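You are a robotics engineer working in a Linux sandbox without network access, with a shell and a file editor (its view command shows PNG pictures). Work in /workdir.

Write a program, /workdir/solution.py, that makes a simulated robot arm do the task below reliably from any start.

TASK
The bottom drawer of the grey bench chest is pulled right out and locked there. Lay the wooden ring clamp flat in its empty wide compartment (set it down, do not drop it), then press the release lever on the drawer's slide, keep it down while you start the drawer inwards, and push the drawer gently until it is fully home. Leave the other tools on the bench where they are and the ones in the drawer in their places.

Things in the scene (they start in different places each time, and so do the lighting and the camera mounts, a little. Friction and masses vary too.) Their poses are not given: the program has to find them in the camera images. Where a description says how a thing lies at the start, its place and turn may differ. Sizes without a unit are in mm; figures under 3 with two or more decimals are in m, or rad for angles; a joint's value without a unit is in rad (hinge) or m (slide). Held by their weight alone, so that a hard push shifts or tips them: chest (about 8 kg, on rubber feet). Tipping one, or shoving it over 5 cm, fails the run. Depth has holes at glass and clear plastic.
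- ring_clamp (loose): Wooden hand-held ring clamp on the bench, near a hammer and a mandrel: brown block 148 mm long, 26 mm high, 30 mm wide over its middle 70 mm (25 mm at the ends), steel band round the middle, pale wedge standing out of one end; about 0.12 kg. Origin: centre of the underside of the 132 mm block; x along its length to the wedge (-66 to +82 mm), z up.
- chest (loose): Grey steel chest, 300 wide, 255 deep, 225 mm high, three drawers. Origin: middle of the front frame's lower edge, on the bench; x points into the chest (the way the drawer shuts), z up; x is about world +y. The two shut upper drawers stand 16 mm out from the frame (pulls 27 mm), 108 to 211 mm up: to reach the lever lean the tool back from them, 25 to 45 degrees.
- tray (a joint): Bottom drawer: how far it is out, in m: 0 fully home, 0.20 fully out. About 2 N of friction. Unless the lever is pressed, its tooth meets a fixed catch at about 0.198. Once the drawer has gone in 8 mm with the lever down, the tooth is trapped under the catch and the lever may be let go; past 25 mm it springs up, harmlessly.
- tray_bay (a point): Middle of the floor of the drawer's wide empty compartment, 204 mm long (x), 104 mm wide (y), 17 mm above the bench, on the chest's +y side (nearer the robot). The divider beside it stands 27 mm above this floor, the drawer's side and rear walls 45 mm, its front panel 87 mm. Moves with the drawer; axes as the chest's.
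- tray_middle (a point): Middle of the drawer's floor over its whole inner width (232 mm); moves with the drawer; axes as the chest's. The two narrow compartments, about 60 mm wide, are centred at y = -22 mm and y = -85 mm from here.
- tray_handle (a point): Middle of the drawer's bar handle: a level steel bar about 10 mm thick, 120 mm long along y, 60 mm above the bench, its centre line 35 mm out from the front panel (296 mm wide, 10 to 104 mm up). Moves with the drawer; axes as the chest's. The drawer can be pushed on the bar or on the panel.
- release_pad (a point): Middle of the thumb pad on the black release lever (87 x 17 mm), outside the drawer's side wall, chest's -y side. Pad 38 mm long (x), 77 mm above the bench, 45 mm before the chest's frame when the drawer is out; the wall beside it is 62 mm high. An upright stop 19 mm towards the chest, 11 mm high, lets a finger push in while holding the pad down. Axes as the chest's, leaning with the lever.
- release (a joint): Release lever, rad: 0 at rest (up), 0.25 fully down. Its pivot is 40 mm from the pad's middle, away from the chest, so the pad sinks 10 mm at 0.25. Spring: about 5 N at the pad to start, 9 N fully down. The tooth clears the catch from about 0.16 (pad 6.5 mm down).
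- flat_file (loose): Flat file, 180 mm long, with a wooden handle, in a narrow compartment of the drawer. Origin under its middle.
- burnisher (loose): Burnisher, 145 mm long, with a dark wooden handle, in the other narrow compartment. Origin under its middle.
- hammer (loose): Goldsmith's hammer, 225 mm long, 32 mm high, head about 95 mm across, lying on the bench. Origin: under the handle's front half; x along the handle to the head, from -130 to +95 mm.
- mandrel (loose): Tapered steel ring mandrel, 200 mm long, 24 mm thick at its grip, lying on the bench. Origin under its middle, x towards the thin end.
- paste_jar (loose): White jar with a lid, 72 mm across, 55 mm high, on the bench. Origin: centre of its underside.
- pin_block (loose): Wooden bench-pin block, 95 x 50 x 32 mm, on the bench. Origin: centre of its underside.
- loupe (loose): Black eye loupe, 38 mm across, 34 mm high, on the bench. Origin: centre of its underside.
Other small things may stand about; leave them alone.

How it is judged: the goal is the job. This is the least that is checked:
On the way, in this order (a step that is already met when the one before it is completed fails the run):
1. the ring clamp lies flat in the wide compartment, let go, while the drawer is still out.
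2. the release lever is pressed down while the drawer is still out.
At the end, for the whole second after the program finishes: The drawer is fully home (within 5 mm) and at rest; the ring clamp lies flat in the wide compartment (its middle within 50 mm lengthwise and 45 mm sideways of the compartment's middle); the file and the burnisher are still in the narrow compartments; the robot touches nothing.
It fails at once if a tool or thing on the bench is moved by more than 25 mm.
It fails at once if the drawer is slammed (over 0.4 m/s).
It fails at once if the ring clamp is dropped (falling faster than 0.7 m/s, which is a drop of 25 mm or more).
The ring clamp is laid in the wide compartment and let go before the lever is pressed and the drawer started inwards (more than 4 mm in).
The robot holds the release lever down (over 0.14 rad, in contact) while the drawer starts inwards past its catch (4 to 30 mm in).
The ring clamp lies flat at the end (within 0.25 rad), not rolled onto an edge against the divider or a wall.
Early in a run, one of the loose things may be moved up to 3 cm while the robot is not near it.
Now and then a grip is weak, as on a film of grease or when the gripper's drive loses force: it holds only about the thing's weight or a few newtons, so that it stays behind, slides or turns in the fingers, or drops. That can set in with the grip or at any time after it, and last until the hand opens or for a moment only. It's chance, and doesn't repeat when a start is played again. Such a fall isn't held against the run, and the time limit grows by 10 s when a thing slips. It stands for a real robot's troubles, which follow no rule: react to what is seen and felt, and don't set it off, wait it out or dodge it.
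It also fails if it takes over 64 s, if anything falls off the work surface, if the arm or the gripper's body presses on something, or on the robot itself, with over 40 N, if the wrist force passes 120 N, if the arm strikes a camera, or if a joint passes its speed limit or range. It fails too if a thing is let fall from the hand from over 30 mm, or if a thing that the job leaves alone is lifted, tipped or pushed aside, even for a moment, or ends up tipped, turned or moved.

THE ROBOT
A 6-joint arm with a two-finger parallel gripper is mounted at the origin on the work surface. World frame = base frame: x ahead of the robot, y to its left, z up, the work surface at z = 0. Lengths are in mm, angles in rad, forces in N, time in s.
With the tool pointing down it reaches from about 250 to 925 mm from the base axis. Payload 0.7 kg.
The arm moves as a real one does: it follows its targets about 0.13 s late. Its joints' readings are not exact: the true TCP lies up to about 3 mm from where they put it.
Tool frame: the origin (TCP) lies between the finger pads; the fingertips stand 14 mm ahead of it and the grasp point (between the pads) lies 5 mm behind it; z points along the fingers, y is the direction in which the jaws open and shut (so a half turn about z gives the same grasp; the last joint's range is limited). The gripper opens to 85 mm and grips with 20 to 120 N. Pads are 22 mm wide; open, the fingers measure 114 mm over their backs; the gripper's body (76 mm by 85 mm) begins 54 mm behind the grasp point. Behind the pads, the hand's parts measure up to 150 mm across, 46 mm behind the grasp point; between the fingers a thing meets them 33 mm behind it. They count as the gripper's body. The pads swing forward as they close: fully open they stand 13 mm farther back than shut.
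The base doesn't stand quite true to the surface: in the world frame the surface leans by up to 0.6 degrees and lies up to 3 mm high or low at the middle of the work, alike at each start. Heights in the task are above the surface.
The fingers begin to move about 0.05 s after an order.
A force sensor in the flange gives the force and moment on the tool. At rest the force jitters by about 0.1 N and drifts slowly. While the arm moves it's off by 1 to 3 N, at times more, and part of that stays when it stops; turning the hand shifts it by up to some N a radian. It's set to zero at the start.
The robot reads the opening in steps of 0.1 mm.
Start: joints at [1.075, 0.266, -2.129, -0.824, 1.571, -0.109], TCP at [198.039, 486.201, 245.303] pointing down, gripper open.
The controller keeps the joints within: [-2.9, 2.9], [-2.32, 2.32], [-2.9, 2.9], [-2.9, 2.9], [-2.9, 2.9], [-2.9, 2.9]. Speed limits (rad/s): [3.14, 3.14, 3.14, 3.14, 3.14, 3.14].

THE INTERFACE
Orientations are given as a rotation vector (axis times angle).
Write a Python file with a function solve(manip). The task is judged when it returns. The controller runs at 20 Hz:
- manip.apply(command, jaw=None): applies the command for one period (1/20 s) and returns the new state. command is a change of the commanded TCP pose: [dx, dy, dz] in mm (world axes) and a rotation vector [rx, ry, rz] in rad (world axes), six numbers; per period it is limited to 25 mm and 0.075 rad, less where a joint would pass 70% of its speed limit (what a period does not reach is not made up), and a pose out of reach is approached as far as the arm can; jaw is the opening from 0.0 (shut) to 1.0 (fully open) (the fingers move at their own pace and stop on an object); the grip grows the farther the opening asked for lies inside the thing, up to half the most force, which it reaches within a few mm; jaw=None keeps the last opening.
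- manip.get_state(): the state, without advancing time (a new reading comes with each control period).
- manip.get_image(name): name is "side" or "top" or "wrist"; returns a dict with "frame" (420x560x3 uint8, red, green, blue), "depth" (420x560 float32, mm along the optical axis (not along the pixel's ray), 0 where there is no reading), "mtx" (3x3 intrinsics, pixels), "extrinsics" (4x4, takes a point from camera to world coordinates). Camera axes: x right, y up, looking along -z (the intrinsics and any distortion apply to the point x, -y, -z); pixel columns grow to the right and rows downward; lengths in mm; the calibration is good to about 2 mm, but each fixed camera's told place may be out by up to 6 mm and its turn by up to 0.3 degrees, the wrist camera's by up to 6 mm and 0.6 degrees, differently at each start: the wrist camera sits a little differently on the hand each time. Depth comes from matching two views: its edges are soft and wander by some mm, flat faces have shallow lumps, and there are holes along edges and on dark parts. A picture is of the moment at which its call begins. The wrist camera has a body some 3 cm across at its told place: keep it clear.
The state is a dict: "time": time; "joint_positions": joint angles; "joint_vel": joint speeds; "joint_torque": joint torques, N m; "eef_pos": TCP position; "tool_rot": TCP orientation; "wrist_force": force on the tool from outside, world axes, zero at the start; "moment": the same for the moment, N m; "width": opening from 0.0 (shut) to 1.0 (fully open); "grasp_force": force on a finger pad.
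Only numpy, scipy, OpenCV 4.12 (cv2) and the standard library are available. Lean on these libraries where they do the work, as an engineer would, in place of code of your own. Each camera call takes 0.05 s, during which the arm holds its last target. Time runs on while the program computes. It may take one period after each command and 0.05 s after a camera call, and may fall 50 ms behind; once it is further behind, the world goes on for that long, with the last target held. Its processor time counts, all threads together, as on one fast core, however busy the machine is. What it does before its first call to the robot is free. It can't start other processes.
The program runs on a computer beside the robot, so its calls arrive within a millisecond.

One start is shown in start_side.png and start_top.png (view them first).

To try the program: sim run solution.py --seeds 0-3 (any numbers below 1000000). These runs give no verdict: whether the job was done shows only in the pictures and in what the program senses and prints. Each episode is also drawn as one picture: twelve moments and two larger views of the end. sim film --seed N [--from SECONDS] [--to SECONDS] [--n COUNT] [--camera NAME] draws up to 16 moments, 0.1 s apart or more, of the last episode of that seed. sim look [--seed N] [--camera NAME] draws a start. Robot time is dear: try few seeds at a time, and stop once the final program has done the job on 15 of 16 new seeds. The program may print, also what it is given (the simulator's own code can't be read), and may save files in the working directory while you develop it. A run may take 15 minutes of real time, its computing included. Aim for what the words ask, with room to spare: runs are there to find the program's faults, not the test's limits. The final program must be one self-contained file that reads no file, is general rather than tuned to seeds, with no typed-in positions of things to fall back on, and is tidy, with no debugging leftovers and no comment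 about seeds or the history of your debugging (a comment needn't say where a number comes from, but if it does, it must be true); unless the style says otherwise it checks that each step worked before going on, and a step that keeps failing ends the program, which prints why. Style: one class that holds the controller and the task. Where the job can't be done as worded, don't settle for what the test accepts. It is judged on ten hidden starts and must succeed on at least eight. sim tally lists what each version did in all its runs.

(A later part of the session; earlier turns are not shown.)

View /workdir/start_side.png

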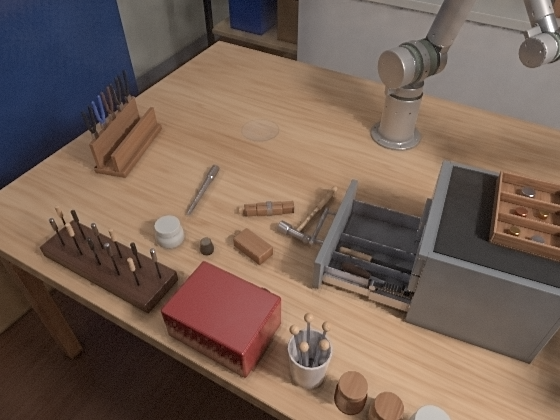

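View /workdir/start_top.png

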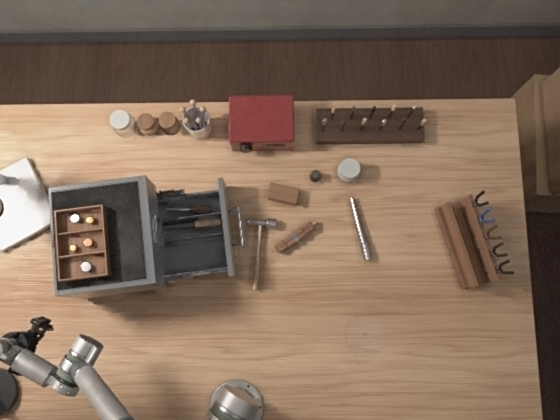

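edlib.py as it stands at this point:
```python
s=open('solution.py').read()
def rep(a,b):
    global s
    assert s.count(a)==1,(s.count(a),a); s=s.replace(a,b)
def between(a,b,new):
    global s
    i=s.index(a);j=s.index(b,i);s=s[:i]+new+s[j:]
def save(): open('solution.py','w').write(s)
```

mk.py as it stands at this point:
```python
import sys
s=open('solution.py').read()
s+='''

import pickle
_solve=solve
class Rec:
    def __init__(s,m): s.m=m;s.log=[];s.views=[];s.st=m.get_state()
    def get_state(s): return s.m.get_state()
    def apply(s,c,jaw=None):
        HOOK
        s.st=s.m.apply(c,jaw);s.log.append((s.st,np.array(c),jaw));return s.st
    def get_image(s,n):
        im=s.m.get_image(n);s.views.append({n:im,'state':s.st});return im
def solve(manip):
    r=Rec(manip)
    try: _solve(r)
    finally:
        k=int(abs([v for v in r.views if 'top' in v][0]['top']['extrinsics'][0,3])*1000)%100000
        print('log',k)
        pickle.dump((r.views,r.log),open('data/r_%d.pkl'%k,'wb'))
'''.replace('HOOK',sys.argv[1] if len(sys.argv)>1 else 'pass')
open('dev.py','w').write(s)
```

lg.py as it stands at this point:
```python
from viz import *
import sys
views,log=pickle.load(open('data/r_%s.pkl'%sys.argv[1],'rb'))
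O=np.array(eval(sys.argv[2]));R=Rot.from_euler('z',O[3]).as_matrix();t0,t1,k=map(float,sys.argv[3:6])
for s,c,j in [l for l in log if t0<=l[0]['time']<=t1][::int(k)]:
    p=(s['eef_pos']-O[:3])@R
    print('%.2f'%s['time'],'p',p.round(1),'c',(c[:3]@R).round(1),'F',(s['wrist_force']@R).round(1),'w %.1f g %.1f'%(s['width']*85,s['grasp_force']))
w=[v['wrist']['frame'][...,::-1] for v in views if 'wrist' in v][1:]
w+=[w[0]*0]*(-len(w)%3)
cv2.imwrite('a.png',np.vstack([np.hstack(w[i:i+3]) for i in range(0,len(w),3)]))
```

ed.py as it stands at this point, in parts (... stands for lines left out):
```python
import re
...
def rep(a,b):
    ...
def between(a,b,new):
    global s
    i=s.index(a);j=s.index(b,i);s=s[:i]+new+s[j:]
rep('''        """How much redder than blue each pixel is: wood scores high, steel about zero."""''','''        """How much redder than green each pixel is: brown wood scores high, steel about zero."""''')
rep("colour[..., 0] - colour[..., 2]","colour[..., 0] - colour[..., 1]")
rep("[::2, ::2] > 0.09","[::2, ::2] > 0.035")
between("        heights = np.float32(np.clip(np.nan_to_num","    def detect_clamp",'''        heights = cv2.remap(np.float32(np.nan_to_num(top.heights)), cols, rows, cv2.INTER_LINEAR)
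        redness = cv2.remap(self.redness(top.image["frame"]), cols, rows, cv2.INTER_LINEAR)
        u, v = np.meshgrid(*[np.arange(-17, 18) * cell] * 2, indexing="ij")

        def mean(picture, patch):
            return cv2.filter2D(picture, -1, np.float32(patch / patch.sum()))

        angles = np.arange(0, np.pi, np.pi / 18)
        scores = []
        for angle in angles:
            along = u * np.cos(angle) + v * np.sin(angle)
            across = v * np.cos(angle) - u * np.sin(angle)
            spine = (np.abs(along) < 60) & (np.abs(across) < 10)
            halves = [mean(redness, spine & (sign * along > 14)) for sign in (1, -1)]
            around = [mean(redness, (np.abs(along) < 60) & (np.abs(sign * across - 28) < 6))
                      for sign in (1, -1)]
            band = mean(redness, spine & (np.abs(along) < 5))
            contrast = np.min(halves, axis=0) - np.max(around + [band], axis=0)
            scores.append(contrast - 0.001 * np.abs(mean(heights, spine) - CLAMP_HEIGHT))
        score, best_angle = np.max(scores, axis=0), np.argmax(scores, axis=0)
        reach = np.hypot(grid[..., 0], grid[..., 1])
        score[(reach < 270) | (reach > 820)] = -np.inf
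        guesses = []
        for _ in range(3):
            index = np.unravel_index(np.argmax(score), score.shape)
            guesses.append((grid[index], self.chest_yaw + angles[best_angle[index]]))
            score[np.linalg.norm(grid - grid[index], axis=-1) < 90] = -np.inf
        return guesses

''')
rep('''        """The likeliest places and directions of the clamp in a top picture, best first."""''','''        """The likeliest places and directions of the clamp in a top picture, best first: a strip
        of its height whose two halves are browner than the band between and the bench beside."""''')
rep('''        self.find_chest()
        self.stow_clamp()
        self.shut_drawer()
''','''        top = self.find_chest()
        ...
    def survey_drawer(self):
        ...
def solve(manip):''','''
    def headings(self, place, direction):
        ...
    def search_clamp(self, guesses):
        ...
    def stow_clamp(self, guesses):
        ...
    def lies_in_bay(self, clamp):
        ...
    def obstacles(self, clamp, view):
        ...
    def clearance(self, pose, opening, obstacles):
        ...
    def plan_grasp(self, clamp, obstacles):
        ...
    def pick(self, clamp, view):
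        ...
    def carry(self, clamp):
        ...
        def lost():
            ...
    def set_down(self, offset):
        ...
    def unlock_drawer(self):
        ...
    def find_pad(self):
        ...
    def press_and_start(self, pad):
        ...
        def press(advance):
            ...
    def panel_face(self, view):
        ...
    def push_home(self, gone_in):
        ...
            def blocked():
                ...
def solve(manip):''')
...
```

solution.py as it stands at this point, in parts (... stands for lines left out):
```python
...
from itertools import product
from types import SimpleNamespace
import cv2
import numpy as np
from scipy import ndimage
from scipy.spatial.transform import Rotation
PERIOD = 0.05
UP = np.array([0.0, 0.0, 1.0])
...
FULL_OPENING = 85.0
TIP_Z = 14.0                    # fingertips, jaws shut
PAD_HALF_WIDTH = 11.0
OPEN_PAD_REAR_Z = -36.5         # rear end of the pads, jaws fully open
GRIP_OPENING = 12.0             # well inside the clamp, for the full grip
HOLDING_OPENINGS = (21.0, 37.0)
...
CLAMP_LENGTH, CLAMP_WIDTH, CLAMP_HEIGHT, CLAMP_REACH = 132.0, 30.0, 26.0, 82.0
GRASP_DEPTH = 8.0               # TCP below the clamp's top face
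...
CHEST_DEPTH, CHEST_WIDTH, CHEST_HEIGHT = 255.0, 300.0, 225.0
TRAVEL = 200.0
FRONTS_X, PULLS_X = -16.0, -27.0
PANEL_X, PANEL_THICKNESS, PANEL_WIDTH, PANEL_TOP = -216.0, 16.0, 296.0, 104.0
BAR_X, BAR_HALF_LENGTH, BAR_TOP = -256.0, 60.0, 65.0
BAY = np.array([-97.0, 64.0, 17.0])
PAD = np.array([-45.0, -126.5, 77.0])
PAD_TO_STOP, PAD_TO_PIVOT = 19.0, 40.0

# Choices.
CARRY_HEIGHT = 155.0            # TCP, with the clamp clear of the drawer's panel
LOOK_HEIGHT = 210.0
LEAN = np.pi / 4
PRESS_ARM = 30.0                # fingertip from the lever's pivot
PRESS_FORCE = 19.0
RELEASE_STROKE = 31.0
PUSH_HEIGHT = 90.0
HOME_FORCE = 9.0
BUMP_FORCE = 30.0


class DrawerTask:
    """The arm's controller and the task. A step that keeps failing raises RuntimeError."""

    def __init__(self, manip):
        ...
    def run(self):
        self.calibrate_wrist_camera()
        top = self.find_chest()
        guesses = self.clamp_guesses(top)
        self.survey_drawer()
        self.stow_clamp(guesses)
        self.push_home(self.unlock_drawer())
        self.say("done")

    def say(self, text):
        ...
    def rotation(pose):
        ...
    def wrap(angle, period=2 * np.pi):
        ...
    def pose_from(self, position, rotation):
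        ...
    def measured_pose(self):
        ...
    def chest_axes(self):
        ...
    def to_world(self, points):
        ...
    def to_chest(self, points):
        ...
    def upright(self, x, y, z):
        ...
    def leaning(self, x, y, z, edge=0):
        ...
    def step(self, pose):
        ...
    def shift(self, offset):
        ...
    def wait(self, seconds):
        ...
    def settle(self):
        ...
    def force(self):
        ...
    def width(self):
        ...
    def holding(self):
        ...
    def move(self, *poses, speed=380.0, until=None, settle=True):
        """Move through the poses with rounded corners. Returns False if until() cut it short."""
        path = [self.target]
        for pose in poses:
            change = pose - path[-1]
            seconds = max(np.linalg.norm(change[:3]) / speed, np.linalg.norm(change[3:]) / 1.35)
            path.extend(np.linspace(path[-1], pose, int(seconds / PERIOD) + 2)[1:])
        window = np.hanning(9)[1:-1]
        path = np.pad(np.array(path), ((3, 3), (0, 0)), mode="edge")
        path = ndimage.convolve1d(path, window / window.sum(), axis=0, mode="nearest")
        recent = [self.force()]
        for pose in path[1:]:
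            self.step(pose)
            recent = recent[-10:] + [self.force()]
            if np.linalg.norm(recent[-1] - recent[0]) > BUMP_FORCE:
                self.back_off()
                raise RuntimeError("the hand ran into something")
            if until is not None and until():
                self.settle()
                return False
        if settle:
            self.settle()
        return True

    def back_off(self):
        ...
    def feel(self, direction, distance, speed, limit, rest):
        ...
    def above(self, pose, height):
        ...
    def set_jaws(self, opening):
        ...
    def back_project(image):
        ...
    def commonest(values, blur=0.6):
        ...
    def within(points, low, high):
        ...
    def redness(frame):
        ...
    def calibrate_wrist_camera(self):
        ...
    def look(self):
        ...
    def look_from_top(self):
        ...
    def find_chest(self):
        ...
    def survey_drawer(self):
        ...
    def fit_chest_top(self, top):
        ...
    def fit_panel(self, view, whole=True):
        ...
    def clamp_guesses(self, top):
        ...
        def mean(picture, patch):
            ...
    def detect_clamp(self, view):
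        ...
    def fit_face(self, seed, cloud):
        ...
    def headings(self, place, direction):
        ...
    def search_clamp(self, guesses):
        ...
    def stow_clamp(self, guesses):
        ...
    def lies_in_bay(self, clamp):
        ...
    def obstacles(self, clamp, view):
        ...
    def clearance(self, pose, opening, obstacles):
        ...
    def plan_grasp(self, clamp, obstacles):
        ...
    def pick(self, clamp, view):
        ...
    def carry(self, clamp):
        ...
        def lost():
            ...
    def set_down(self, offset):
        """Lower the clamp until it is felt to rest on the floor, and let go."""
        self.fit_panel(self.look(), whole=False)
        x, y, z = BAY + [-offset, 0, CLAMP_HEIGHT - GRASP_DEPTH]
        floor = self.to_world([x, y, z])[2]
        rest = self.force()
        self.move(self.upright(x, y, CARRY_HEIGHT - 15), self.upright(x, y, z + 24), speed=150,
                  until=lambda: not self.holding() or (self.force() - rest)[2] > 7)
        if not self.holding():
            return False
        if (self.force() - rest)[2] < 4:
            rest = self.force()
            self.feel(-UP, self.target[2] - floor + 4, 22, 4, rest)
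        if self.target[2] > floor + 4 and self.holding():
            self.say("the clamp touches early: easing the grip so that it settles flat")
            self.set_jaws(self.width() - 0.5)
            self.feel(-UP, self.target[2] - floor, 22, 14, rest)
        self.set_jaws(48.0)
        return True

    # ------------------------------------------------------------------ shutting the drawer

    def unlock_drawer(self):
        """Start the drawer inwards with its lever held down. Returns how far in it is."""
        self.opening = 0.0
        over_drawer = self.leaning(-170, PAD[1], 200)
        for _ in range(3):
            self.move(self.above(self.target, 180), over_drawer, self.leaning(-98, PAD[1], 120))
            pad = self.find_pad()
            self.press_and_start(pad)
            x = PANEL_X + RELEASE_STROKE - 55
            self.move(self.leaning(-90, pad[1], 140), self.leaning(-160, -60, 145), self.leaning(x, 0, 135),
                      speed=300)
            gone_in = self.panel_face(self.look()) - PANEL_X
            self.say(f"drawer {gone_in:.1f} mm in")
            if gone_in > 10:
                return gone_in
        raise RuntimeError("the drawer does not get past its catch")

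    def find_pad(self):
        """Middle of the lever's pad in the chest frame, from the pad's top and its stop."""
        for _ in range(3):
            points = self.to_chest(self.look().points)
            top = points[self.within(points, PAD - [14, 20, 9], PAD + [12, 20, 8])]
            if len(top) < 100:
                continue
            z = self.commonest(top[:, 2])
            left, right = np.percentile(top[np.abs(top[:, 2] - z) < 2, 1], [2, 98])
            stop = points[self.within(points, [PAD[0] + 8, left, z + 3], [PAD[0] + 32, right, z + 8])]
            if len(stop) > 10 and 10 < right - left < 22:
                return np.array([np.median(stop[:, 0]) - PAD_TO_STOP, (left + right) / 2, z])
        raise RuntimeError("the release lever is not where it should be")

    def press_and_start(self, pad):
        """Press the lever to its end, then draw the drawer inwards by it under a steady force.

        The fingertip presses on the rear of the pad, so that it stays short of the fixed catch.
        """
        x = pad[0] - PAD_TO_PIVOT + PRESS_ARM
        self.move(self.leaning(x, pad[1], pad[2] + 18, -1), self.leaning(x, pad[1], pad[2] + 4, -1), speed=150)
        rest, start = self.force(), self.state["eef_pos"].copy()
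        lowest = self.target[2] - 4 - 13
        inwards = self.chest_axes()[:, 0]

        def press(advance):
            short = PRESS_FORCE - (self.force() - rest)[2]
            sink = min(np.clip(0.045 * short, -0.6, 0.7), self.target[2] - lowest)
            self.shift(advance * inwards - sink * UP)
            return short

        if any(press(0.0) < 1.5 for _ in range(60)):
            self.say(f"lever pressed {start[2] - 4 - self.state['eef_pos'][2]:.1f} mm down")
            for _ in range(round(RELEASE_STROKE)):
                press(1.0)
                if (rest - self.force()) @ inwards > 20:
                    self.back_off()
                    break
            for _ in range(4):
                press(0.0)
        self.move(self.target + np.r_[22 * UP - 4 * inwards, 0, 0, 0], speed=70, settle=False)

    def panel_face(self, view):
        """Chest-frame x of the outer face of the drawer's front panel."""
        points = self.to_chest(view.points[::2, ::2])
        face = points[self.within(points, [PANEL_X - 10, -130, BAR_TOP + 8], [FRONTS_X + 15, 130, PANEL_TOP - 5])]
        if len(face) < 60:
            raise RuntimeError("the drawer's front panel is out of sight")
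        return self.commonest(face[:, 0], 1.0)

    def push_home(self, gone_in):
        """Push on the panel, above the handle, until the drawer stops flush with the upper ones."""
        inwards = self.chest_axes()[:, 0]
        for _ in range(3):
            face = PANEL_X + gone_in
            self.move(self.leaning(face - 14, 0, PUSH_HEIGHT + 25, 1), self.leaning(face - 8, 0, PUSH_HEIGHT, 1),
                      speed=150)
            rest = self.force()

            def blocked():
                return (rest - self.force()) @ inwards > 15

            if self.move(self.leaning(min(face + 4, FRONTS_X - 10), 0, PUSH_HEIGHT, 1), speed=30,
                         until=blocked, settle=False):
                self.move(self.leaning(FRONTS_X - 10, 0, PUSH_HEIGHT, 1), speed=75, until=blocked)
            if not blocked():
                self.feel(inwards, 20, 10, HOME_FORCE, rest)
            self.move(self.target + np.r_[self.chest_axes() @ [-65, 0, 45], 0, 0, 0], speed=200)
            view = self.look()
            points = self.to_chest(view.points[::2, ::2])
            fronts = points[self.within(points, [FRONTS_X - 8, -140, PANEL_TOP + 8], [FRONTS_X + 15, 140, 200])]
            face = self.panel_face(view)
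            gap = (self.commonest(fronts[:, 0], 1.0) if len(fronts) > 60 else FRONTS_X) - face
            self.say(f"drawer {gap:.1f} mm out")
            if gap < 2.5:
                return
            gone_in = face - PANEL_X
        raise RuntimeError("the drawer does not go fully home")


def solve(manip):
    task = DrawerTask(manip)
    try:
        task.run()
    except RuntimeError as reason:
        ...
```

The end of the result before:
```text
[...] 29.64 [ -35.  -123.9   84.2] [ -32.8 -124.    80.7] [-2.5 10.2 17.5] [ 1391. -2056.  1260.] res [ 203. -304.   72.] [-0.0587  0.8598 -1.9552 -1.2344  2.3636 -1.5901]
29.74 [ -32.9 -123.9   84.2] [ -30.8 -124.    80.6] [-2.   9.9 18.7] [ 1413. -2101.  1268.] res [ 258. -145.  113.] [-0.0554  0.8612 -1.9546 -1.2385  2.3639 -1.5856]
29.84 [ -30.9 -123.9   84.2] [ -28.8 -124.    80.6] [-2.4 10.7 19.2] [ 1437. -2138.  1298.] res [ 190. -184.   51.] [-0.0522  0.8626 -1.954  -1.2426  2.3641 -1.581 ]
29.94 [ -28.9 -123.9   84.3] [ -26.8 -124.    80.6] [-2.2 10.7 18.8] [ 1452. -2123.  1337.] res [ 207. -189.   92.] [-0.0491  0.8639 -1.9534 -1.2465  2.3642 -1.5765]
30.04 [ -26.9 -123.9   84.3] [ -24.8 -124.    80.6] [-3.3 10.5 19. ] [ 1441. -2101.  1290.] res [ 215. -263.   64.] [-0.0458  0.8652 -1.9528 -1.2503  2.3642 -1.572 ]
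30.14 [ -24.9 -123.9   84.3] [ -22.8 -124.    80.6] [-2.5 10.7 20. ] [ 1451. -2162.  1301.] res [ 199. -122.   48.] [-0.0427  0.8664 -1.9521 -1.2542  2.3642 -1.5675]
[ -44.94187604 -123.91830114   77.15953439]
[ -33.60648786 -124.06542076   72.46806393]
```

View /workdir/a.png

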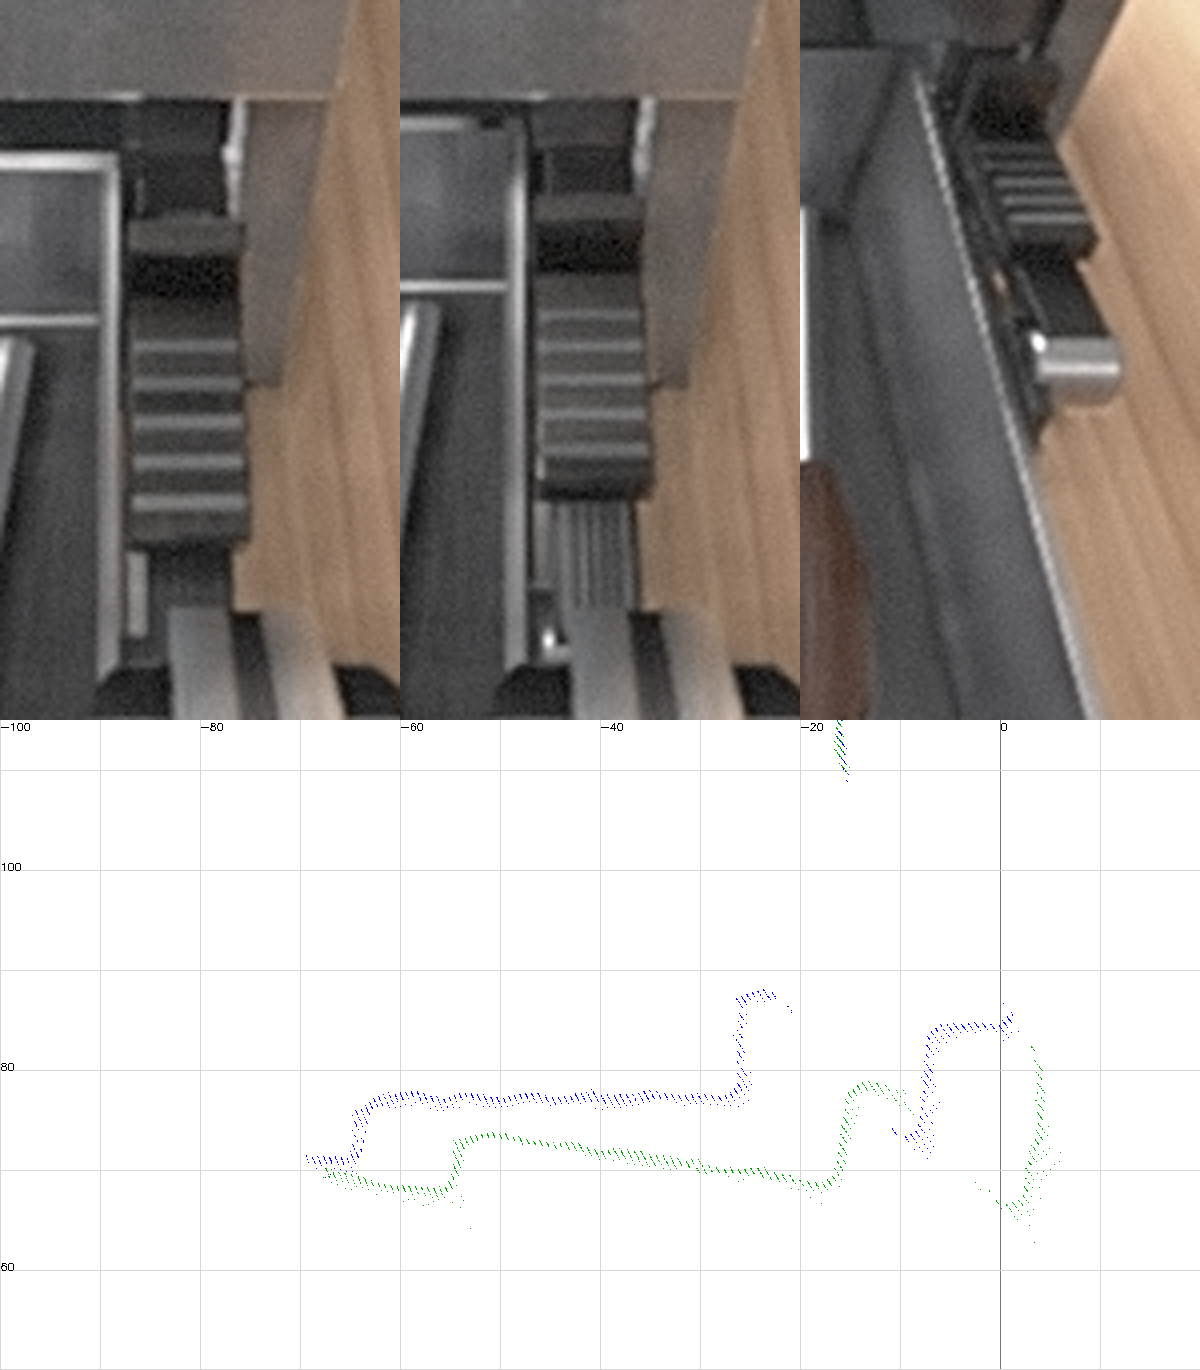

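```bash
cd /workdir; cp solution.py exp.py; cat >> exp.py <<'E'

def solve(manip):
    t=DrawerTask(manip);t.calibrate_wrist_camera();t.find_chest();t.survey_drawer()
    t.opening=0
    t.move(t.leaning(-170, PAD[1], 200), t.leaning(-98, PAD[1], 120))
    pad=t.find_pad();print(pad)
    R=t.chest_axes()
    for arm,drag in ((38,0),(30,0),(38,-0.12)):
        x=pad[0]-40+arm
        t.move(t.leaning(x, pad[1], pad[2] + 18, -1), t.leaning(x, pad[1], pad[2] + 2, -1), speed=150)
        rest=t.force();print('arm',arm,drag)
        for i in range(40):
            F=(t.force()-rest)@R
            if F[2]>28:break
            t.shift(-0.55*UP+drag*R[:,0])
            if i%2==0 and i>3:print(t.to_chest(t.state['eef_pos']).round(1),t.to_chest(t.target[:3]).round(1),F.round(1))
        t.wait(.2);print(t.to_chest(t.state['eef_pos']).round(1),((t.force()-rest)@R).round(1))
        t.move(t.leaning(x,pad[1],pad[2]+10,-1),speed=50)
    t.move(t.leaning(-98, PAD[1], 120));print(t.find_pad())
E
sim run exp.py --seeds 0
```

```text
seed 0: stopped at 10.15 s: the program stopped with an error, or used up its computing time (10.15 s)
  peaks (forces smoothed over 0.04 s; joint_speed as a share of its limit): {'wrist_N': 40.67, 'joint_speed': 0.59}
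  printed:
    Traceback (most recent call last):
      File "/workdir/exp.py", line 731, in solve
        t.move(t.leaning(x,pad[1],pad[2]+10,-1),speed=50)
        ~~~~~~^^^^^^^^^^^^^^^^^^^^^^^^^^^^^^^^^^^^^^^^^^^
      File "/workdir/exp.py", line 164, in move
        raise RuntimeError("the hand ran into something")
    RuntimeError: the hand ran into something
      3.0 s  chest at [512.5 203.9   2.3], yaw 1.527
    [ -44.7968938  -124.69176113   77.03300857]
    arm 38 0
    [ -48.4 -124.7   96.1] [ -48.9 -124.7   94. ] [ 0.6  0.  -0.3]
    [ -48.4 -124.6   94.7] [ -48.9 -124.7   92.9] [ 0.9 -0.1 -0.1]
    [ -48.4 -124.5   93.5] [ -48.9 -124.7   91.8] [0.8 0.1 0.4]
    [ -48.3 -124.6   92.7] [ -48.9 -124.7   90.7] [-0.1  0.7  0.3]
    [ -48.2 -124.7   92. ] [ -48.9 -124.7   89.6] [0.8 2.8 4.8]
    [ -48.  -124.6   91.1] [ -48.9 -124.7   88.5] [2.6 4.  6.2]
    [ -47.8 -124.7   90.3] [ -48.9 -124.7   87.4] [3.9 4.2 7.2]
    [ -47.6 -124.7   89.6] [ -48.9 -124.7   86.3] [5.7 5.1 8.4]
    [ -47.4 -124.8   89. ] [ -48.9 -124.7   85.2] [ 5.8  6.7 11.5]
    [ -47.3 -125.    88.6] [ -48.9 -124.7   84.1] [ 3.8 10.4 15.5]
    [ -47.2 -125.1   88.2] [ -48.9 -124.7   83. ] [ 2.4 13.9 19.7]
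    [ -47.  -125.    87.3] [ -48.9 -124.7   81.9] [ 2.9 15.3 21.5]
    [ -46.6 -124.8   85.5] [ -48.9 -124.7   80.8] [7.9 2.5 9.4]
    [ -46.4 -124.8   84.3] [ -48.9 -124.7   79.7] [ 8.9  1.1 10.7]
    [ -46.2 -124.8   83.3] [ -48.9 -124.7   78.6] [10.1  0.8 10.5]
    [ -46.  -124.9   82.7] [ -48.9 -124.7   77.5] [10.3 -0.1 12.1]
    [ -45.9 -125.    82.5] [ -48.9 -124.7   76.4] [ 7.1  5.4 19.4]
    [ -45.8 -125.2   82.3] [ -48.9 -124.7   75.3] [ 4.2 10.2 25.1]
    [ -45.7 -125.5   82. ] [-2.5 20.1 35.9]
seed 0 drawn, picture: /workdir/pics/film_9_0.png
1 run
```

```bash
cd /workdir; python3 - <<'E'
from edlib import *
between("PRESS_ARM =","PUSH_HEIGHT",'''PRESS_ARM = 37.0                # fingertip from the lever's pivot
PRESS_ANGLE = 0.19              # lever angle from which it counts as down
PRESS_FORCE, PRESS_FORCE_LIMIT = 16.0, 38.0
RELEASE_STROKE = 32.0
UNLOCKED = 6.0                  # drawer travel that shows the tooth to be past the catch
''')
rep("BUMP_FORCE = 30.0","BUMP_FORCE = 25.0")
rep('''        recent = [self.force()]
''','''        loads = [np.linalg.norm(self.force())]
''')
rep('''            recent = recent[-10:] + [self.force()]
            if np.linalg.norm(recent[-1] - recent[0]) > BUMP_FORCE:''','''            loads.append(np.linalg.norm(self.force()))
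            if loads[-1] - min(loads[-12:]) > BUMP_FORCE:''')
rep("        self.push_home(self.unlock_drawer())\n","        self.shut_drawer()\n")
between("        if (self.force() - rest)[2] < 4:","        self.set_jaws(48.0)",'''        if (self.force() - rest)[2] < 4:
            rest = self.force()
            if not self.feel(-UP, self.target[2] - floor - 4, 35, 4, rest):
                self.feel(-UP, 9, 10, 3, rest)
        if self.target[2] > floor + 4 and self.holding():
            self.say("the clamp touches early: easing the grip so that it settles flat")
            self.opening = self.width() - 1
            while self.state["grasp_force"] > 20 and self.opening < CLAMP_WIDTH + 2:
                self.opening += 0.25
                self.wait(0.1)
            self.feel(-UP, self.target[2] - floor, 22, 14, rest)
''')
between("    def unlock_drawer","    def find_pad",'''    def shut_drawer(self):
        """Release the drawer and push it, until it is seen to be flush with the upper drawers."""
        self.opening = 0.0
        gone_in = 0.0
        for _ in range(5):
            if gone_in < UNLOCKED:
                self.release_drawer()
            else:
                self.push_drawer(PANEL_X + gone_in)
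            face, fronts = self.drawer_faces()
            gone_in = face - PANEL_X
            self.say(f"drawer {fronts - face:.1f} mm out")
            if fronts - face < 2.5:
                return
        raise RuntimeError("the drawer does not get past its catch" if gone_in < UNLOCKED
                           else "the drawer does not go fully home")

    def release_drawer(self):
        """Start the drawer inwards with its lever held down, then go round to its front."""
        self.move(self.above(self.target, 180), self.leaning(-170, PAD[1], 200), self.leaning(-98, PAD[1], 120))
        pad = self.find_pad()
        self.press_and_start(pad)
        self.move(self.leaning(-80, pad[1], 128), self.leaning(-160, -60, 145),
                  self.leaning(PANEL_X + RELEASE_STROKE - 55, 0, 135), speed=300)

''')
between("    def press_and_start","\n\ndef solve",'''    def press_and_start(self, pad):
        """Press the lever right down, then take the drawer inwards by it under a steady force.

        The tooth can rub hard on the catch on its way down, so the lever's travel, not the force,
        tells when it is down. Sideways the hand yields to the force it feels.
        """
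        x = pad[0] - PAD_TO_PIVOT + PRESS_ARM
        self.move(self.leaning(x, pad[1], pad[2] + 18, -1), self.leaning(x, pad[1], pad[2] + 3, -1), speed=150)
        rest, axes = self.force(), self.chest_axes()
        lowest = self.target[2] - 26

        def press(wanted, advance=0.0):
            felt = (self.force() - rest) @ axes
            sink = min(np.clip(0.05 * (wanted - felt[2]), -0.6, 0.6), self.target[2] - lowest)
            self.shift(axes @ [advance, np.clip(0.02 * felt[1], -0.3, 0.3), -sink])
            return felt

        touched_at, sunk = None, 0.0
        for _ in range(70):
            felt = press(PRESS_FORCE_LIMIT)
            if touched_at is None and felt[2] > 3.5:
                touched_at = self.state["eef_pos"][2]
            if touched_at is not None:
                sunk = touched_at - self.state["eef_pos"][2]
            if sunk > PRESS_ANGLE * PRESS_ARM:
                break
        self.say(f"lever pressed {sunk:.1f} mm down")
        if sunk > PRESS_ANGLE * PRESS_ARM / 3:
            for _ in range(8):
                press(PRESS_FORCE)
            stroke = min(RELEASE_STROKE, FRONTS_X + 1 - x)      # the fingers pass under the upper drawers
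            for advance in [1.0] * round(stroke) + [0.0] * 4:
                if press(PRESS_FORCE, advance)[0] < -12:
                    self.back_off()
                    break
        self.move(self.target + np.r_[axes @ [-8, 0, 17], 0, 0, 0], speed=60, settle=False)

    def drawer_faces(self):
        """Chest-frame x of the outer faces of the drawer's panel and of the upper drawers."""
        for _ in range(3):
            points = self.to_chest(self.look().points[::2, ::2])
            panel = self.within(points, [PANEL_X - 10, -130, BAR_TOP + 8], [FRONTS_X + 15, 130, PANEL_TOP - 5])
            upper = self.within(points, [FRONTS_X - 8, -140, PANEL_TOP + 8], [FRONTS_X + 15, 140, 200])
            if panel.sum() > 60:
                fronts = self.commonest(points[upper, 0], 1.0) if upper.sum() > 200 else FRONTS_X
                return self.commonest(points[panel, 0], 1.0), fronts
        raise RuntimeError("the drawer's front panel is out of sight")

    def push_drawer(self, face):
        """Push on the panel, above the handle, until the drawer stops; then stand back."""
        inwards = self.chest_axes()[:, 0]
        nearly_home = FRONTS_X - 9
        self.move(self.leaning(face - 14, 0, PUSH_HEIGHT + 25, 1), self.leaning(face - 8, 0, PUSH_HEIGHT, 1),
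                  speed=150)
        rest = self.force()

        def blocked():
            return (rest - self.force()) @ inwards > 12

        if self.move(self.leaning(min(face + 8, nearly_home), 0, PUSH_HEIGHT, 1), speed=25,
                     until=blocked, settle=False):
            self.move(self.leaning(nearly_home, 0, PUSH_HEIGHT, 1), speed=75, until=blocked)
        if not blocked():
            self.feel(inwards, 20, 10, HOME_FORCE, rest)
        self.move(self.target + np.r_[self.chest_axes() @ [-65, 0, 45], 0, 0, 0], speed=200)
''')
save()
E
python3 mk.py; time sim run dev.py --seeds 0-3
```

```text
seed 0: ran (34.22 s, 0.07 s of it while the program computed)
  peaks (forces smoothed over 0.04 s; joint_speed as a share of its limit): {'wrist_N': 24.77, 'joint_speed': 0.62}
  printed:
      3.0 s  chest at [513.2 204.    2.3], yaw 1.527
      4.6 s  clamp at [-393.2   10.1   25.8] in the chest frame
     13.8 s  clamp set down
     21.6 s  lever pressed 7.0 mm down
     25.9 s  drawer 173.5 mm out
     32.9 s  drawer -0.2 mm out
     32.9 s  done
    log 87909
seed 1: ran (33.22 s, 0.07 s of it while the program computed)
  peaks (forces smoothed over 0.04 s; joint_speed as a share of its limit): {'wrist_N': 23.84, 'joint_speed': 0.63}
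  printed:
      2.8 s  chest at [495.1 199.8   1.9], yaw 1.682
      4.1 s  clamp at [-427.9    9.8   25.5] in the chest frame
     12.9 s  clamp set down
     20.6 s  lever pressed 7.4 mm down
     25.0 s  drawer 174.5 mm out
     31.9 s  drawer 0.1 mm out
     31.9 s  done
    log 70445
seed 2: ran (33.84 s, 0.09 s of it while the program computed)
  peaks (forces smoothed over 0.04 s; joint_speed as a share of its limit): {'wrist_N': 30.37, 'joint_speed': 0.6}
  printed:
      3.1 s  chest at [578.1 181.3   2.3], yaw 1.435
      4.5 s  clamp at [-447.7   20.8   25.4] in the chest frame
     13.3 s  clamp set down
     21.2 s  lever pressed 7.2 mm down
     25.6 s  drawer 174.2 mm out
     32.5 s  drawer -0.2 mm out
     32.5 s  done
    log 81885
seed 3: ran (33.83 s, 0.08 s of it while the program computed)
  peaks (forces smoothed over 0.04 s; joint_speed as a share of its limit): {'wrist_N': 24.31, 'joint_speed': 0.62}
  printed:
      3.0 s  chest at [523.1 147.7   2.3], yaw 1.580
      4.5 s  clamp at [-333.3  -79.5   25.7] in the chest frame
     13.4 s  clamp set down
     21.2 s  lever pressed 7.3 mm down
     25.6 s  drawer 174.2 mm out
     32.5 s  drawer 0.0 mm out
     32.5 s  done
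    log 94916
seed 0 drawn, picture: /workdir/pics/film_13_0.png
seed 1 drawn, picture: /workdir/pics/film_13_1.png
seed 2 drawn, picture: /workdir/pics/film_13_2.png
seed 3 drawn, picture: /workdir/pics/film_13_3.png
4 run

real	2m15.682s
user	0m0.063s
sys	0m0.028s
```

View /workdir/pics/film_13_2.png

```bash
cd /workdir; sim tally; python3 lg.py 81885 "[578.1,181.3,2.3,1.435]" 12 13.4 2;echo; python3 lg.py 81885 "[578.1,181.3,2.3,1.435]" 19.8 24.4 2;echo; python3 lg.py 81885 "[578.1,181.3,2.3,1.435]" 26 32 3
```

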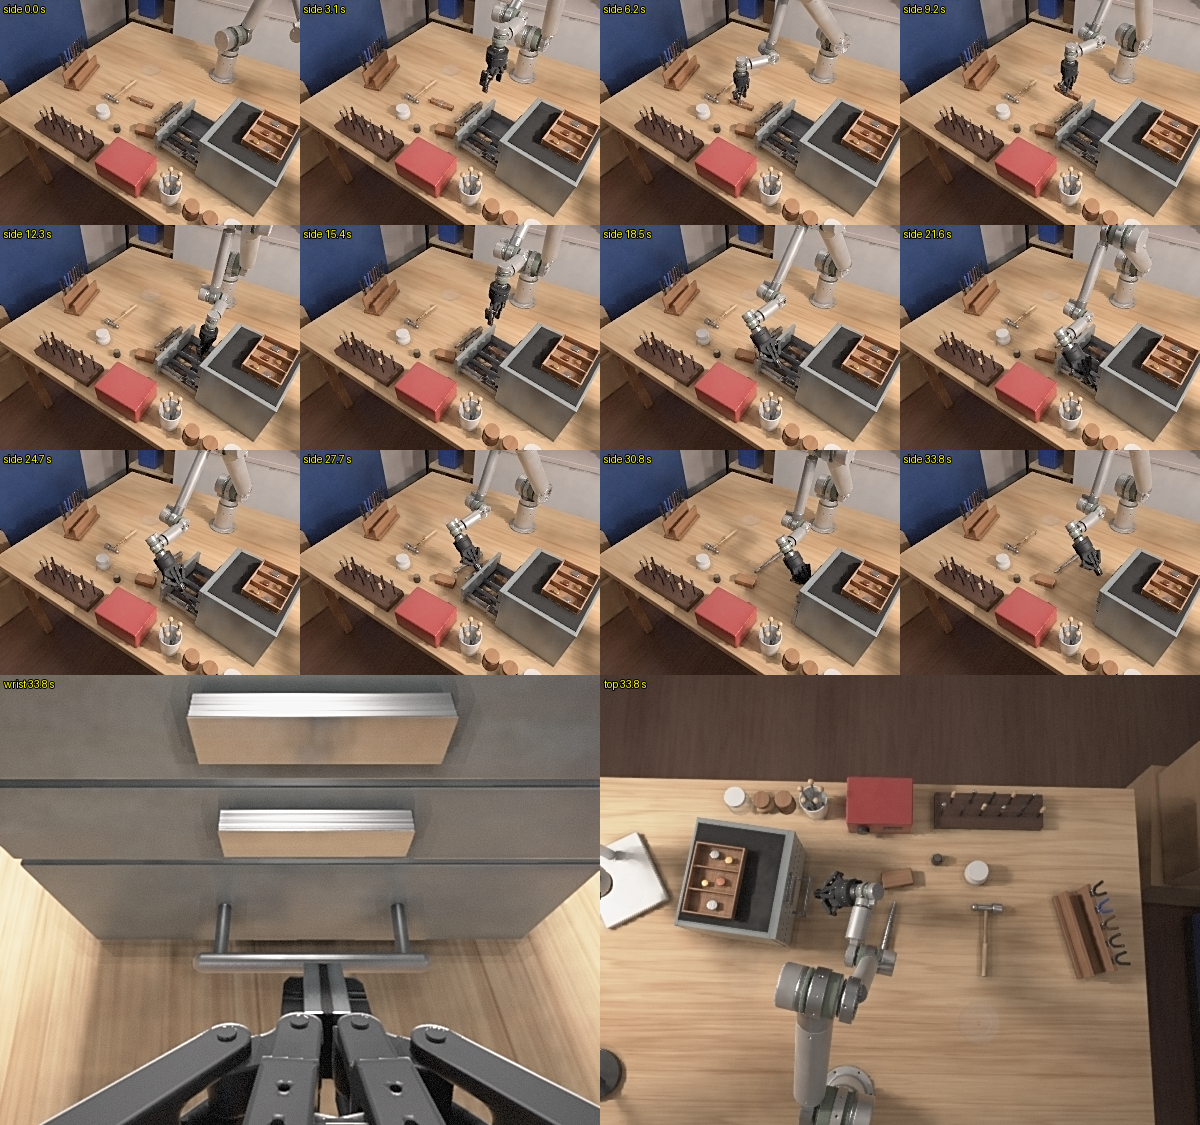

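```text
version 1, cap.py: 6 runs, on seeds 0-5; peak wrist force 0 N, highest fall 0 mm, largest shift of a thing to be left alone 0 mm
version 2, sur.py: 1 runs, on seeds 0; peak wrist force 2 N, highest fall 0 mm, largest shift of a thing to be left alone 0 mm
version 3, dev.py: 1 runs, on seeds 0; peak wrist force 27 N, highest fall 0 mm, largest shift of a thing to be left alone 0 mm
version 4, exp.py: 1 runs, on seeds 0; peak wrist force 41 N, highest fall 0 mm, largest shift of a thing to be left alone 0 mm
version 5, dev.py: 4 runs, on seeds 0-3; peak wrist force 30 N, highest fall 0 mm, largest shift of a thing to be left alone 0 mm
The program as it stands hasn't run.
12.04 p [-96.6  63.8  48.1] c [ 0.   0.  -1.7] F [ 0.2  1.8 -1.5] w 28.6 g 61.0
12.14 p [-96.6  63.9  44.7] c [ 0.   0.  -1.7] F [ 0.7  2.2 -2. ] w 28.6 g 61.0
12.24 p [-96.6  64.   41.3] c [0. 0. 0.] F [ 0.1  1.5 -2. ] w 28.6 g 61.0
12.34 p [-96.7  64.3  39.1] c [0. 0. 0.] F [-0.1  1.6 -1.4] w 28.6 g 61.0
12.44 p [-96.7  64.2  38.9] c [ 0.   0.  -0.5] F [ 0.   1.6 -1.2] w 28.6 g 61.0
12.54 p [-96.6  64.   38.5] c [ 0.   0.  -0.5] F [-0.   1.9 -1.3] w 28.6 g 61.0
12.64 p [-96.7  64.1  37.4] c [ 0.   0.  -0.5] F [-0.4  2.5 -0.8] w 28.6 g 61.0
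12.74 p [-96.7  64.2  36.3] c [ 0.   0.  -0.5] F [ 0.2  1.9 -1. ] w 28.6 g 61.0
12.84 p [-96.9  64.2  35.3] c [ 0.   0.  -0.5] F [ 0.5  2.4 -0.8] w 28.6 g 61.0
12.94 p [-97.1  63.9  34.6] c [ 0.   0.  -0.5] F [-0.2  3.4  3.7] w 28.6 g 61.6
13.04 p [-97.1  63.6  34.5] c [0. 0. 0.] F [0.  4.1 7.2] w 28.6 g 62.1
13.14 p [-97.2  63.7  34.3] c [0. 0. 0.] F [0.1 2.2 0.8] w 41.9 g 0.0
13.24 p [-97.3  64.2  34. ] c [0. 0. 0.] F [0.1 2.5 0.1] w 48.0 g 0.0
13.34 p [-97.3  64.4  33.8] c [0. 0. 0.] F [0.1 2.2 0.3] w 48.0 g 0.0

19.84 p [ -48.4 -128.4   96.5] c [ 0.  -0.  -0.6] F [-0.7  0.1  0. ] w 0.0 g 0.0
19.94 p [ -48.4 -128.4   95.1] c [-0.   0.  -0.6] F [ 0.4 -0.4 -0.5] w 0.0 g 0.0
20.04 p [ -48.3 -128.4   93.8] c [ 0.  -0.  -0.6] F [-0.2  0.1 -0.4] w 0.0 g 0.0
20.14 p [ -48.3 -128.4   92.7] c [-0.   0.  -0.6] F [-1.5  1.1  2.6] w -0.0 g 1.4
20.24 p [ -48.1 -128.5   92.1] c [-0.   0.1 -0.6] F [-0.3  3.3  4. ] w -0.0 g 2.3
20.34 p [ -47.9 -128.5   91.3] c [-0.   0.1 -0.6] F [1.5 3.9 5.7] w -0.0 g 3.0
20.44 p [ -47.9 -128.5   90.3] c [-0.   0.1 -0.6] F [1.9 4.1 6.5] w -0.0 g 3.3
20.54 p [ -47.7 -128.6   89.6] c [-0.   0.1 -0.6] F [2.7 5.2 7.7] w -0.0 g 4.3
20.64 p [ -47.5 -128.7   89.1] c [-0.   0.1 -0.6] F [ 1.3  9.4 12.2] w -0.0 g 6.3
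20.74 p [ -47.4 -128.9   88.8] c [-0.   0.2 -0.6] F [-0.6 13.6 16.2] w -0.0 g 8.0
20.84 p [ -47.3 -129.    88.5] c [-0.   0.3 -0.6] F [-2.5 18.  19.2] w -0.0 g 9.5
20.94 p [ -47.3 -129.2   88.1] c [-0.   0.3 -0.6] F [-3.  22.  21.6] w -0.0 g 10.6
21.04 p [ -47.1 -129.2   87.7] c [-0.   0.3 -0.6] F [-0.2 19.8 21.5] w 0.0 g 10.5
21.14 p [ -46.9 -129.1   86.1] c [-0.   0.1 -0.6] F [6.2 4.3 9.3] w -0.0 g 5.2
21.24 p [ -46.6 -129.1   84.9] c [-0.   0.1 -0.6] F [7.2 4.2 9.7] w -0.0 g 5.5
21.34 p [ -46.3 -129.1   83.9] c [-0.   0.1 -0.3] F [ 7.5  3.4 10.1] w -0.0 g 5.8
21.44 p [ -46.2 -129.    83.3] c [-0.   0.1 -0.3] F [7.5 3.2 9.9] w -0.0 g 5.9
21.54 p [ -46.1 -129.1   82.9] c [-0.   0.1 -0.3] F [ 7.4  4.3 11.9] w -0.0 g 6.7
21.64 p [ -46.1 -129.1   82.8] c [-0.   0.1 -0.1] F [ 6.4  6.  14.3] w -0.0 g 7.7
21.74 p [ -46.1 -129.1   82.9] c [ 1.   0.1 -0.1] F [ 4.6  6.1 15. ] w -0.0 g 7.8
21.84 p [ -45.8 -129.2   82.8] c [ 1.   0.1 -0. ] F [-3.6  7.4 16.2] w -0.0 g 7.6
21.94 p [ -44.8 -129.2   82.8] c [1.  0.2 0.1] F [-4.   7.3 16.5] w -0.0 g 7.6
22.04 p [ -43.1 -129.    82.8] c [ 1.   0.1 -0. ] F [-3.3  5.7 14.9] w -0.0 g 7.1
22.14 p [ -41.3 -128.9   82.9] c [ 1.   0.1 -0. ] F [-2.7  3.8 15.1] w -0.0 g 6.7
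22.24 p [ -39.4 -128.8   82.9] c [ 1.   0.1 -0.1] F [-3.   1.1 13.9] w -0.0 g 6.7
22.34 p [ -37.6 -128.6   82.9] c [ 1.   0.  -0.1] F [-2.9 -1.  14.4] w -0.0 g 6.7
22.44 p [ -35.8 -128.5   82.9] c [ 1. -0. -0.] F [-3.9 -2.2 14.4] w -0.0 g 6.9
22.54 p [ -33.9 -128.3   82.9] c [ 1.  -0.1 -0. ] F [-3.5 -4.8 14.8] w -0.0 g 7.2
22.64 p [ -32.  -128.4   82.8] c [ 1.  -0.1 -0. ] F [-3.2 -3.3 16.5] w -0.0 g 7.6
22.74 p [ -29.9 -128.4   82.8] c [ 1.  -0.1  0. ] F [-3.3 -2.1 17.1] w -0.0 g 7.9
22.84 p [ -27.8 -128.4   82.8] c [ 1.  -0.   0.1] F [-2.5 -1.7 16.3] w -0.0 g 7.8
22.94 p [ -25.7 -128.4   82.9] c [ 1. -0.  0.] F [-2.9 -2.1 16.1] w -0.0 g 7.6
23.04 p [ -23.7 -128.3   82.9] c [ 1. -0.  0.] F [-2.7 -1.3 15.9] w -0.0 g 7.6
23.14 p [ -21.7 -128.4   82.9] c [ 1. -0.  0.] F [-3.3 -1.1 17.3] w -0.0 g 7.7
23.24 p [ -19.7 -128.3   82.9] c [ 1. -0.  0.] F [-2.9 -1.2 16. ] w -0.0 g 7.6
23.34 p [ -17.8 -128.3   82.9] c [ 0. -0.  0.] F [-1.9 -1.4 15.9] w -0.0 g 7.6
23.44 p [ -17.2 -128.3   82.9] c [ 0. -0.  0.] F [-2.7 -1.1 16. ] w -0.0 g 7.4
23.54 p [ -17.2 -128.3   82.9] c [-0.2 -0.   0.4] F [-2.9 -0.9 15.9] w -0.0 g 7.4
23.64 p [ -17.1 -128.3   82.9] c [-0.7 -0.   1.5] F [-2.8 -0.9 15.8] w -0.0 g 7.4
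23.74 p [ -17.2 -128.2   83. ] c [-1.1 -0.   2.3] F [-1.6 -4.2 14.7] w -0.0 g 7.0
23.84 p [ -17.6 -127.7   84.5] c [-1.1 -0.   2.3] F [-0.7 -8.2  7.7] w 0.0 g 3.7
23.94 p [ -18.3 -127.6   88.1] c [-0.7 -0.   1.5] F [-2.4 -4.6  4.6] w -0.0 g 2.4
24.04 p [ -19.7 -127.3   91.5] c [-0.2 -0.   0.4] F [-0.1 -5.   4. ] w -0.0 g 2.3
24.14 p [ -20.7 -126.    92.8] c [-0.4 -0.   0.3] F [ 2.2 -4.5  3.6] w -0.0 g 1.8
24.24 p [ -22.  -124.6   92.9] c [-4.  -0.3  2.8] F [ 3.1 -3.2  3.6] w -0.0 g 1.7
24.34 p [ -28.6 -122.7   93.8] c [-9.1 -0.7  6.3] F [-0.   1.3 -1.1] w 0.0 g 0.0

26.04 p [-243.8   -1.6  140.1] c [ 4.4  0.  -4.7] F [-0.7  0.8  0.3] w 0.0 g 0.0
26.19 p [-231.8   -1.3  126.2] c [ 2.6  0.  -5.6] F [-0.5  0.6 -0.7] w 0.0 g 0.0
26.34 p [-223.1   -1.2  109.9] c [ 0.9  0.  -3.9] F [-0.  -0.2 -0.3] w 0.0 g 0.0
26.49 p [-219.1   -0.8   97. ] c [ 0.1  0.  -0.2] F [-0.1  0.2 -0.1] w 0.0 g 0.0
26.64 p [-217.2   -1.    93.7] c [0. 0. 0.] F [-1.3 -0.2  0. ] w 0.0 g 0.0
26.79 p [-216.3   -1.    93.4] c [0.2 0.  0. ] F [-1.2  0.2  0.6] w 0.0 g 0.0
26.94 p [-215.2   -1.1   93.1] c [1. 0. 0.] F [-0.9  0.4 -0.1] w 0.0 g 0.0
27.09 p [-212.3   -0.8   92.7] c [1.2 0.  0. ] F [-0.5  0.1 -0.7] w 0.0 g 0.0
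27.24 p [-208.5   -0.8   92.6] c [1.2 0.  0. ] F [-0.7 -0.3 -1.4] w 0.0 g 0.0
27.39 p [-205.    -0.8   92.6] c [1.2 0.  0. ] F [-2.6  1.7  0. ] w 0.0 g 1.2
27.54 p [-201.7   -0.8   92.6] c [0.5 0.  0. ] F [-2.6  0.6  0.6] w 0.0 g 1.0
27.69 p [-199.8   -0.8   92.6] c [0.1 0.  0. ] F [-2.   0.5  0.9] w 0.0 g 0.9
27.84 p [-198.9   -0.8   92.6] c [2.3 0.  0. ] F [-4.   2.4  0.6] w 0.0 g 1.4
27.99 p [-193.    -0.7   92.6] c [3.7 0.  0. ] F [-3.7  1.5  0.9] w 0.0 g 1.5
28.14 p [-181.9   -0.6   92.6] c [3.7 0.  0. ] F [-3.6  2.1  1.4] w 0.0 g 1.2
28.29 p [-170.5   -0.7   92.6] c [3.7 0.  0. ] F [-3.4  1.4  1.2] w 0.0 g 1.1
28.44 p [-159.3   -0.6   92.5] c [3.7 0.  0. ] F [-2.6  0.8  0.9] w 0.0 g 1.2
28.59 p [-148.1   -0.6   92.5] c [3.7 0.  0. ] F [-2.9  1.7  0.4] w 0.0 g 1.2
28.74 p [-137.    -0.6   92.5] c [3.7 0.  0. ] F [-1.9  1.5  1.6] w 0.0 g 1.1
28.89 p [-125.8   -0.6   92.5] c [3.7 0.  0. ] F [-2.3  2.6  0.1] w 0.0 g 1.2
29.04 p [-114.6   -0.5   92.5] c [3.7 0.  0. ] F [-3.8  2.   1.4] w 0.0 g 1.2
29.19 p [-103.3   -0.5   92.5] c [3.7 0.  0. ] F [-3.7  2.1  1.6] w 0.0 g 1.2
29.34 p [-92.1  -0.4  92.5] c [3.7 0.  0. ] F [-2.5  1.1  1.4] w 0.0 g 1.1
29.49 p [-81.    0.   92.6] c [3.7 0.  0. ] F [-3.1 -3.3  1.4] w -0.0 g 1.1
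29.64 p [-69.8   1.   92.1] c [3.7 0.  0. ] F [-4.  -2.6  1.6] w -0.0 g 1.2
29.79 p [-58.4   0.9  92. ] c [3.6 0.  0. ] F [-3.3  1.5  1.1] w 0.0 g 1.1
29.94 p [-47.8   0.7  91.9] c [1.4 0.  0. ] F [-3.3  1.7 -0.1] w 0.0 g 0.8
30.09 p [-42.6   0.4  91.9] c [0. 0. 0.] F [-2.   1.1 -1.2] w 0.0 g 0.7
30.24 p [-42.2   0.1  92.1] c [0.5 0.  0. ] F [-2.   1.1 -1.3] w 0.0 g 0.9
30.39 p [-41.9  -0.2  92.4] c [0.5 0.  0. ] F [-2.5  2.  -1.5] w 0.0 g 1.1
30.54 p [-40.2  -0.3  92.5] c [0.5 0.  0. ] F [-2.4  2.3 -2.3] w 0.0 g 1.0
30.69 p [-38.6  -0.4  92.5] c [0.5 0.  0. ] F [-2.5  2.2 -1.6] w 0.0 g 1.0
30.84 p [-37.   -0.3  92.5] c [0.5 0.  0. ] F [-2.8  2.  -1.6] w 0.0 g 1.0
30.99 p [-35.5  -0.4  92.6] c [0.5 0.  0. ] F [-3.3  1.8 -1.4] w 0.0 g 1.0
31.14 p [-34.1  -0.4  92.6] c [0.5 0.  0. ] F [-2.7  2.1 -1.5] w 0.0 g 1.0
31.29 p [-32.5  -0.4  92.6] c [0.5 0.  0. ] F [-2.8  2.1 -1.1] w 0.0 g 1.0
31.44 p [-31.7  -0.5  92.5] c [0.5 0.  0. ] F [-10.2   5.7   2.8] w 0.0 g 4.9
31.59 p [-31.6  -0.5  92.5] c [-1.3 -0.   0.9] F [-12.1   7.5   3.4] w 0.0 g 5.9
31.74 p [-33.1   0.1  93.3] c [-6.8 -0.   4.7] F [ 0.2 -0.8 -1. ] w 0.0 g 0.0
31.89 p [-49.   -2.2 105.8] c [-8.1 -0.   5.6] F [ 0.9 -0.2 -0.9] w 0.0 g 0.0
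```

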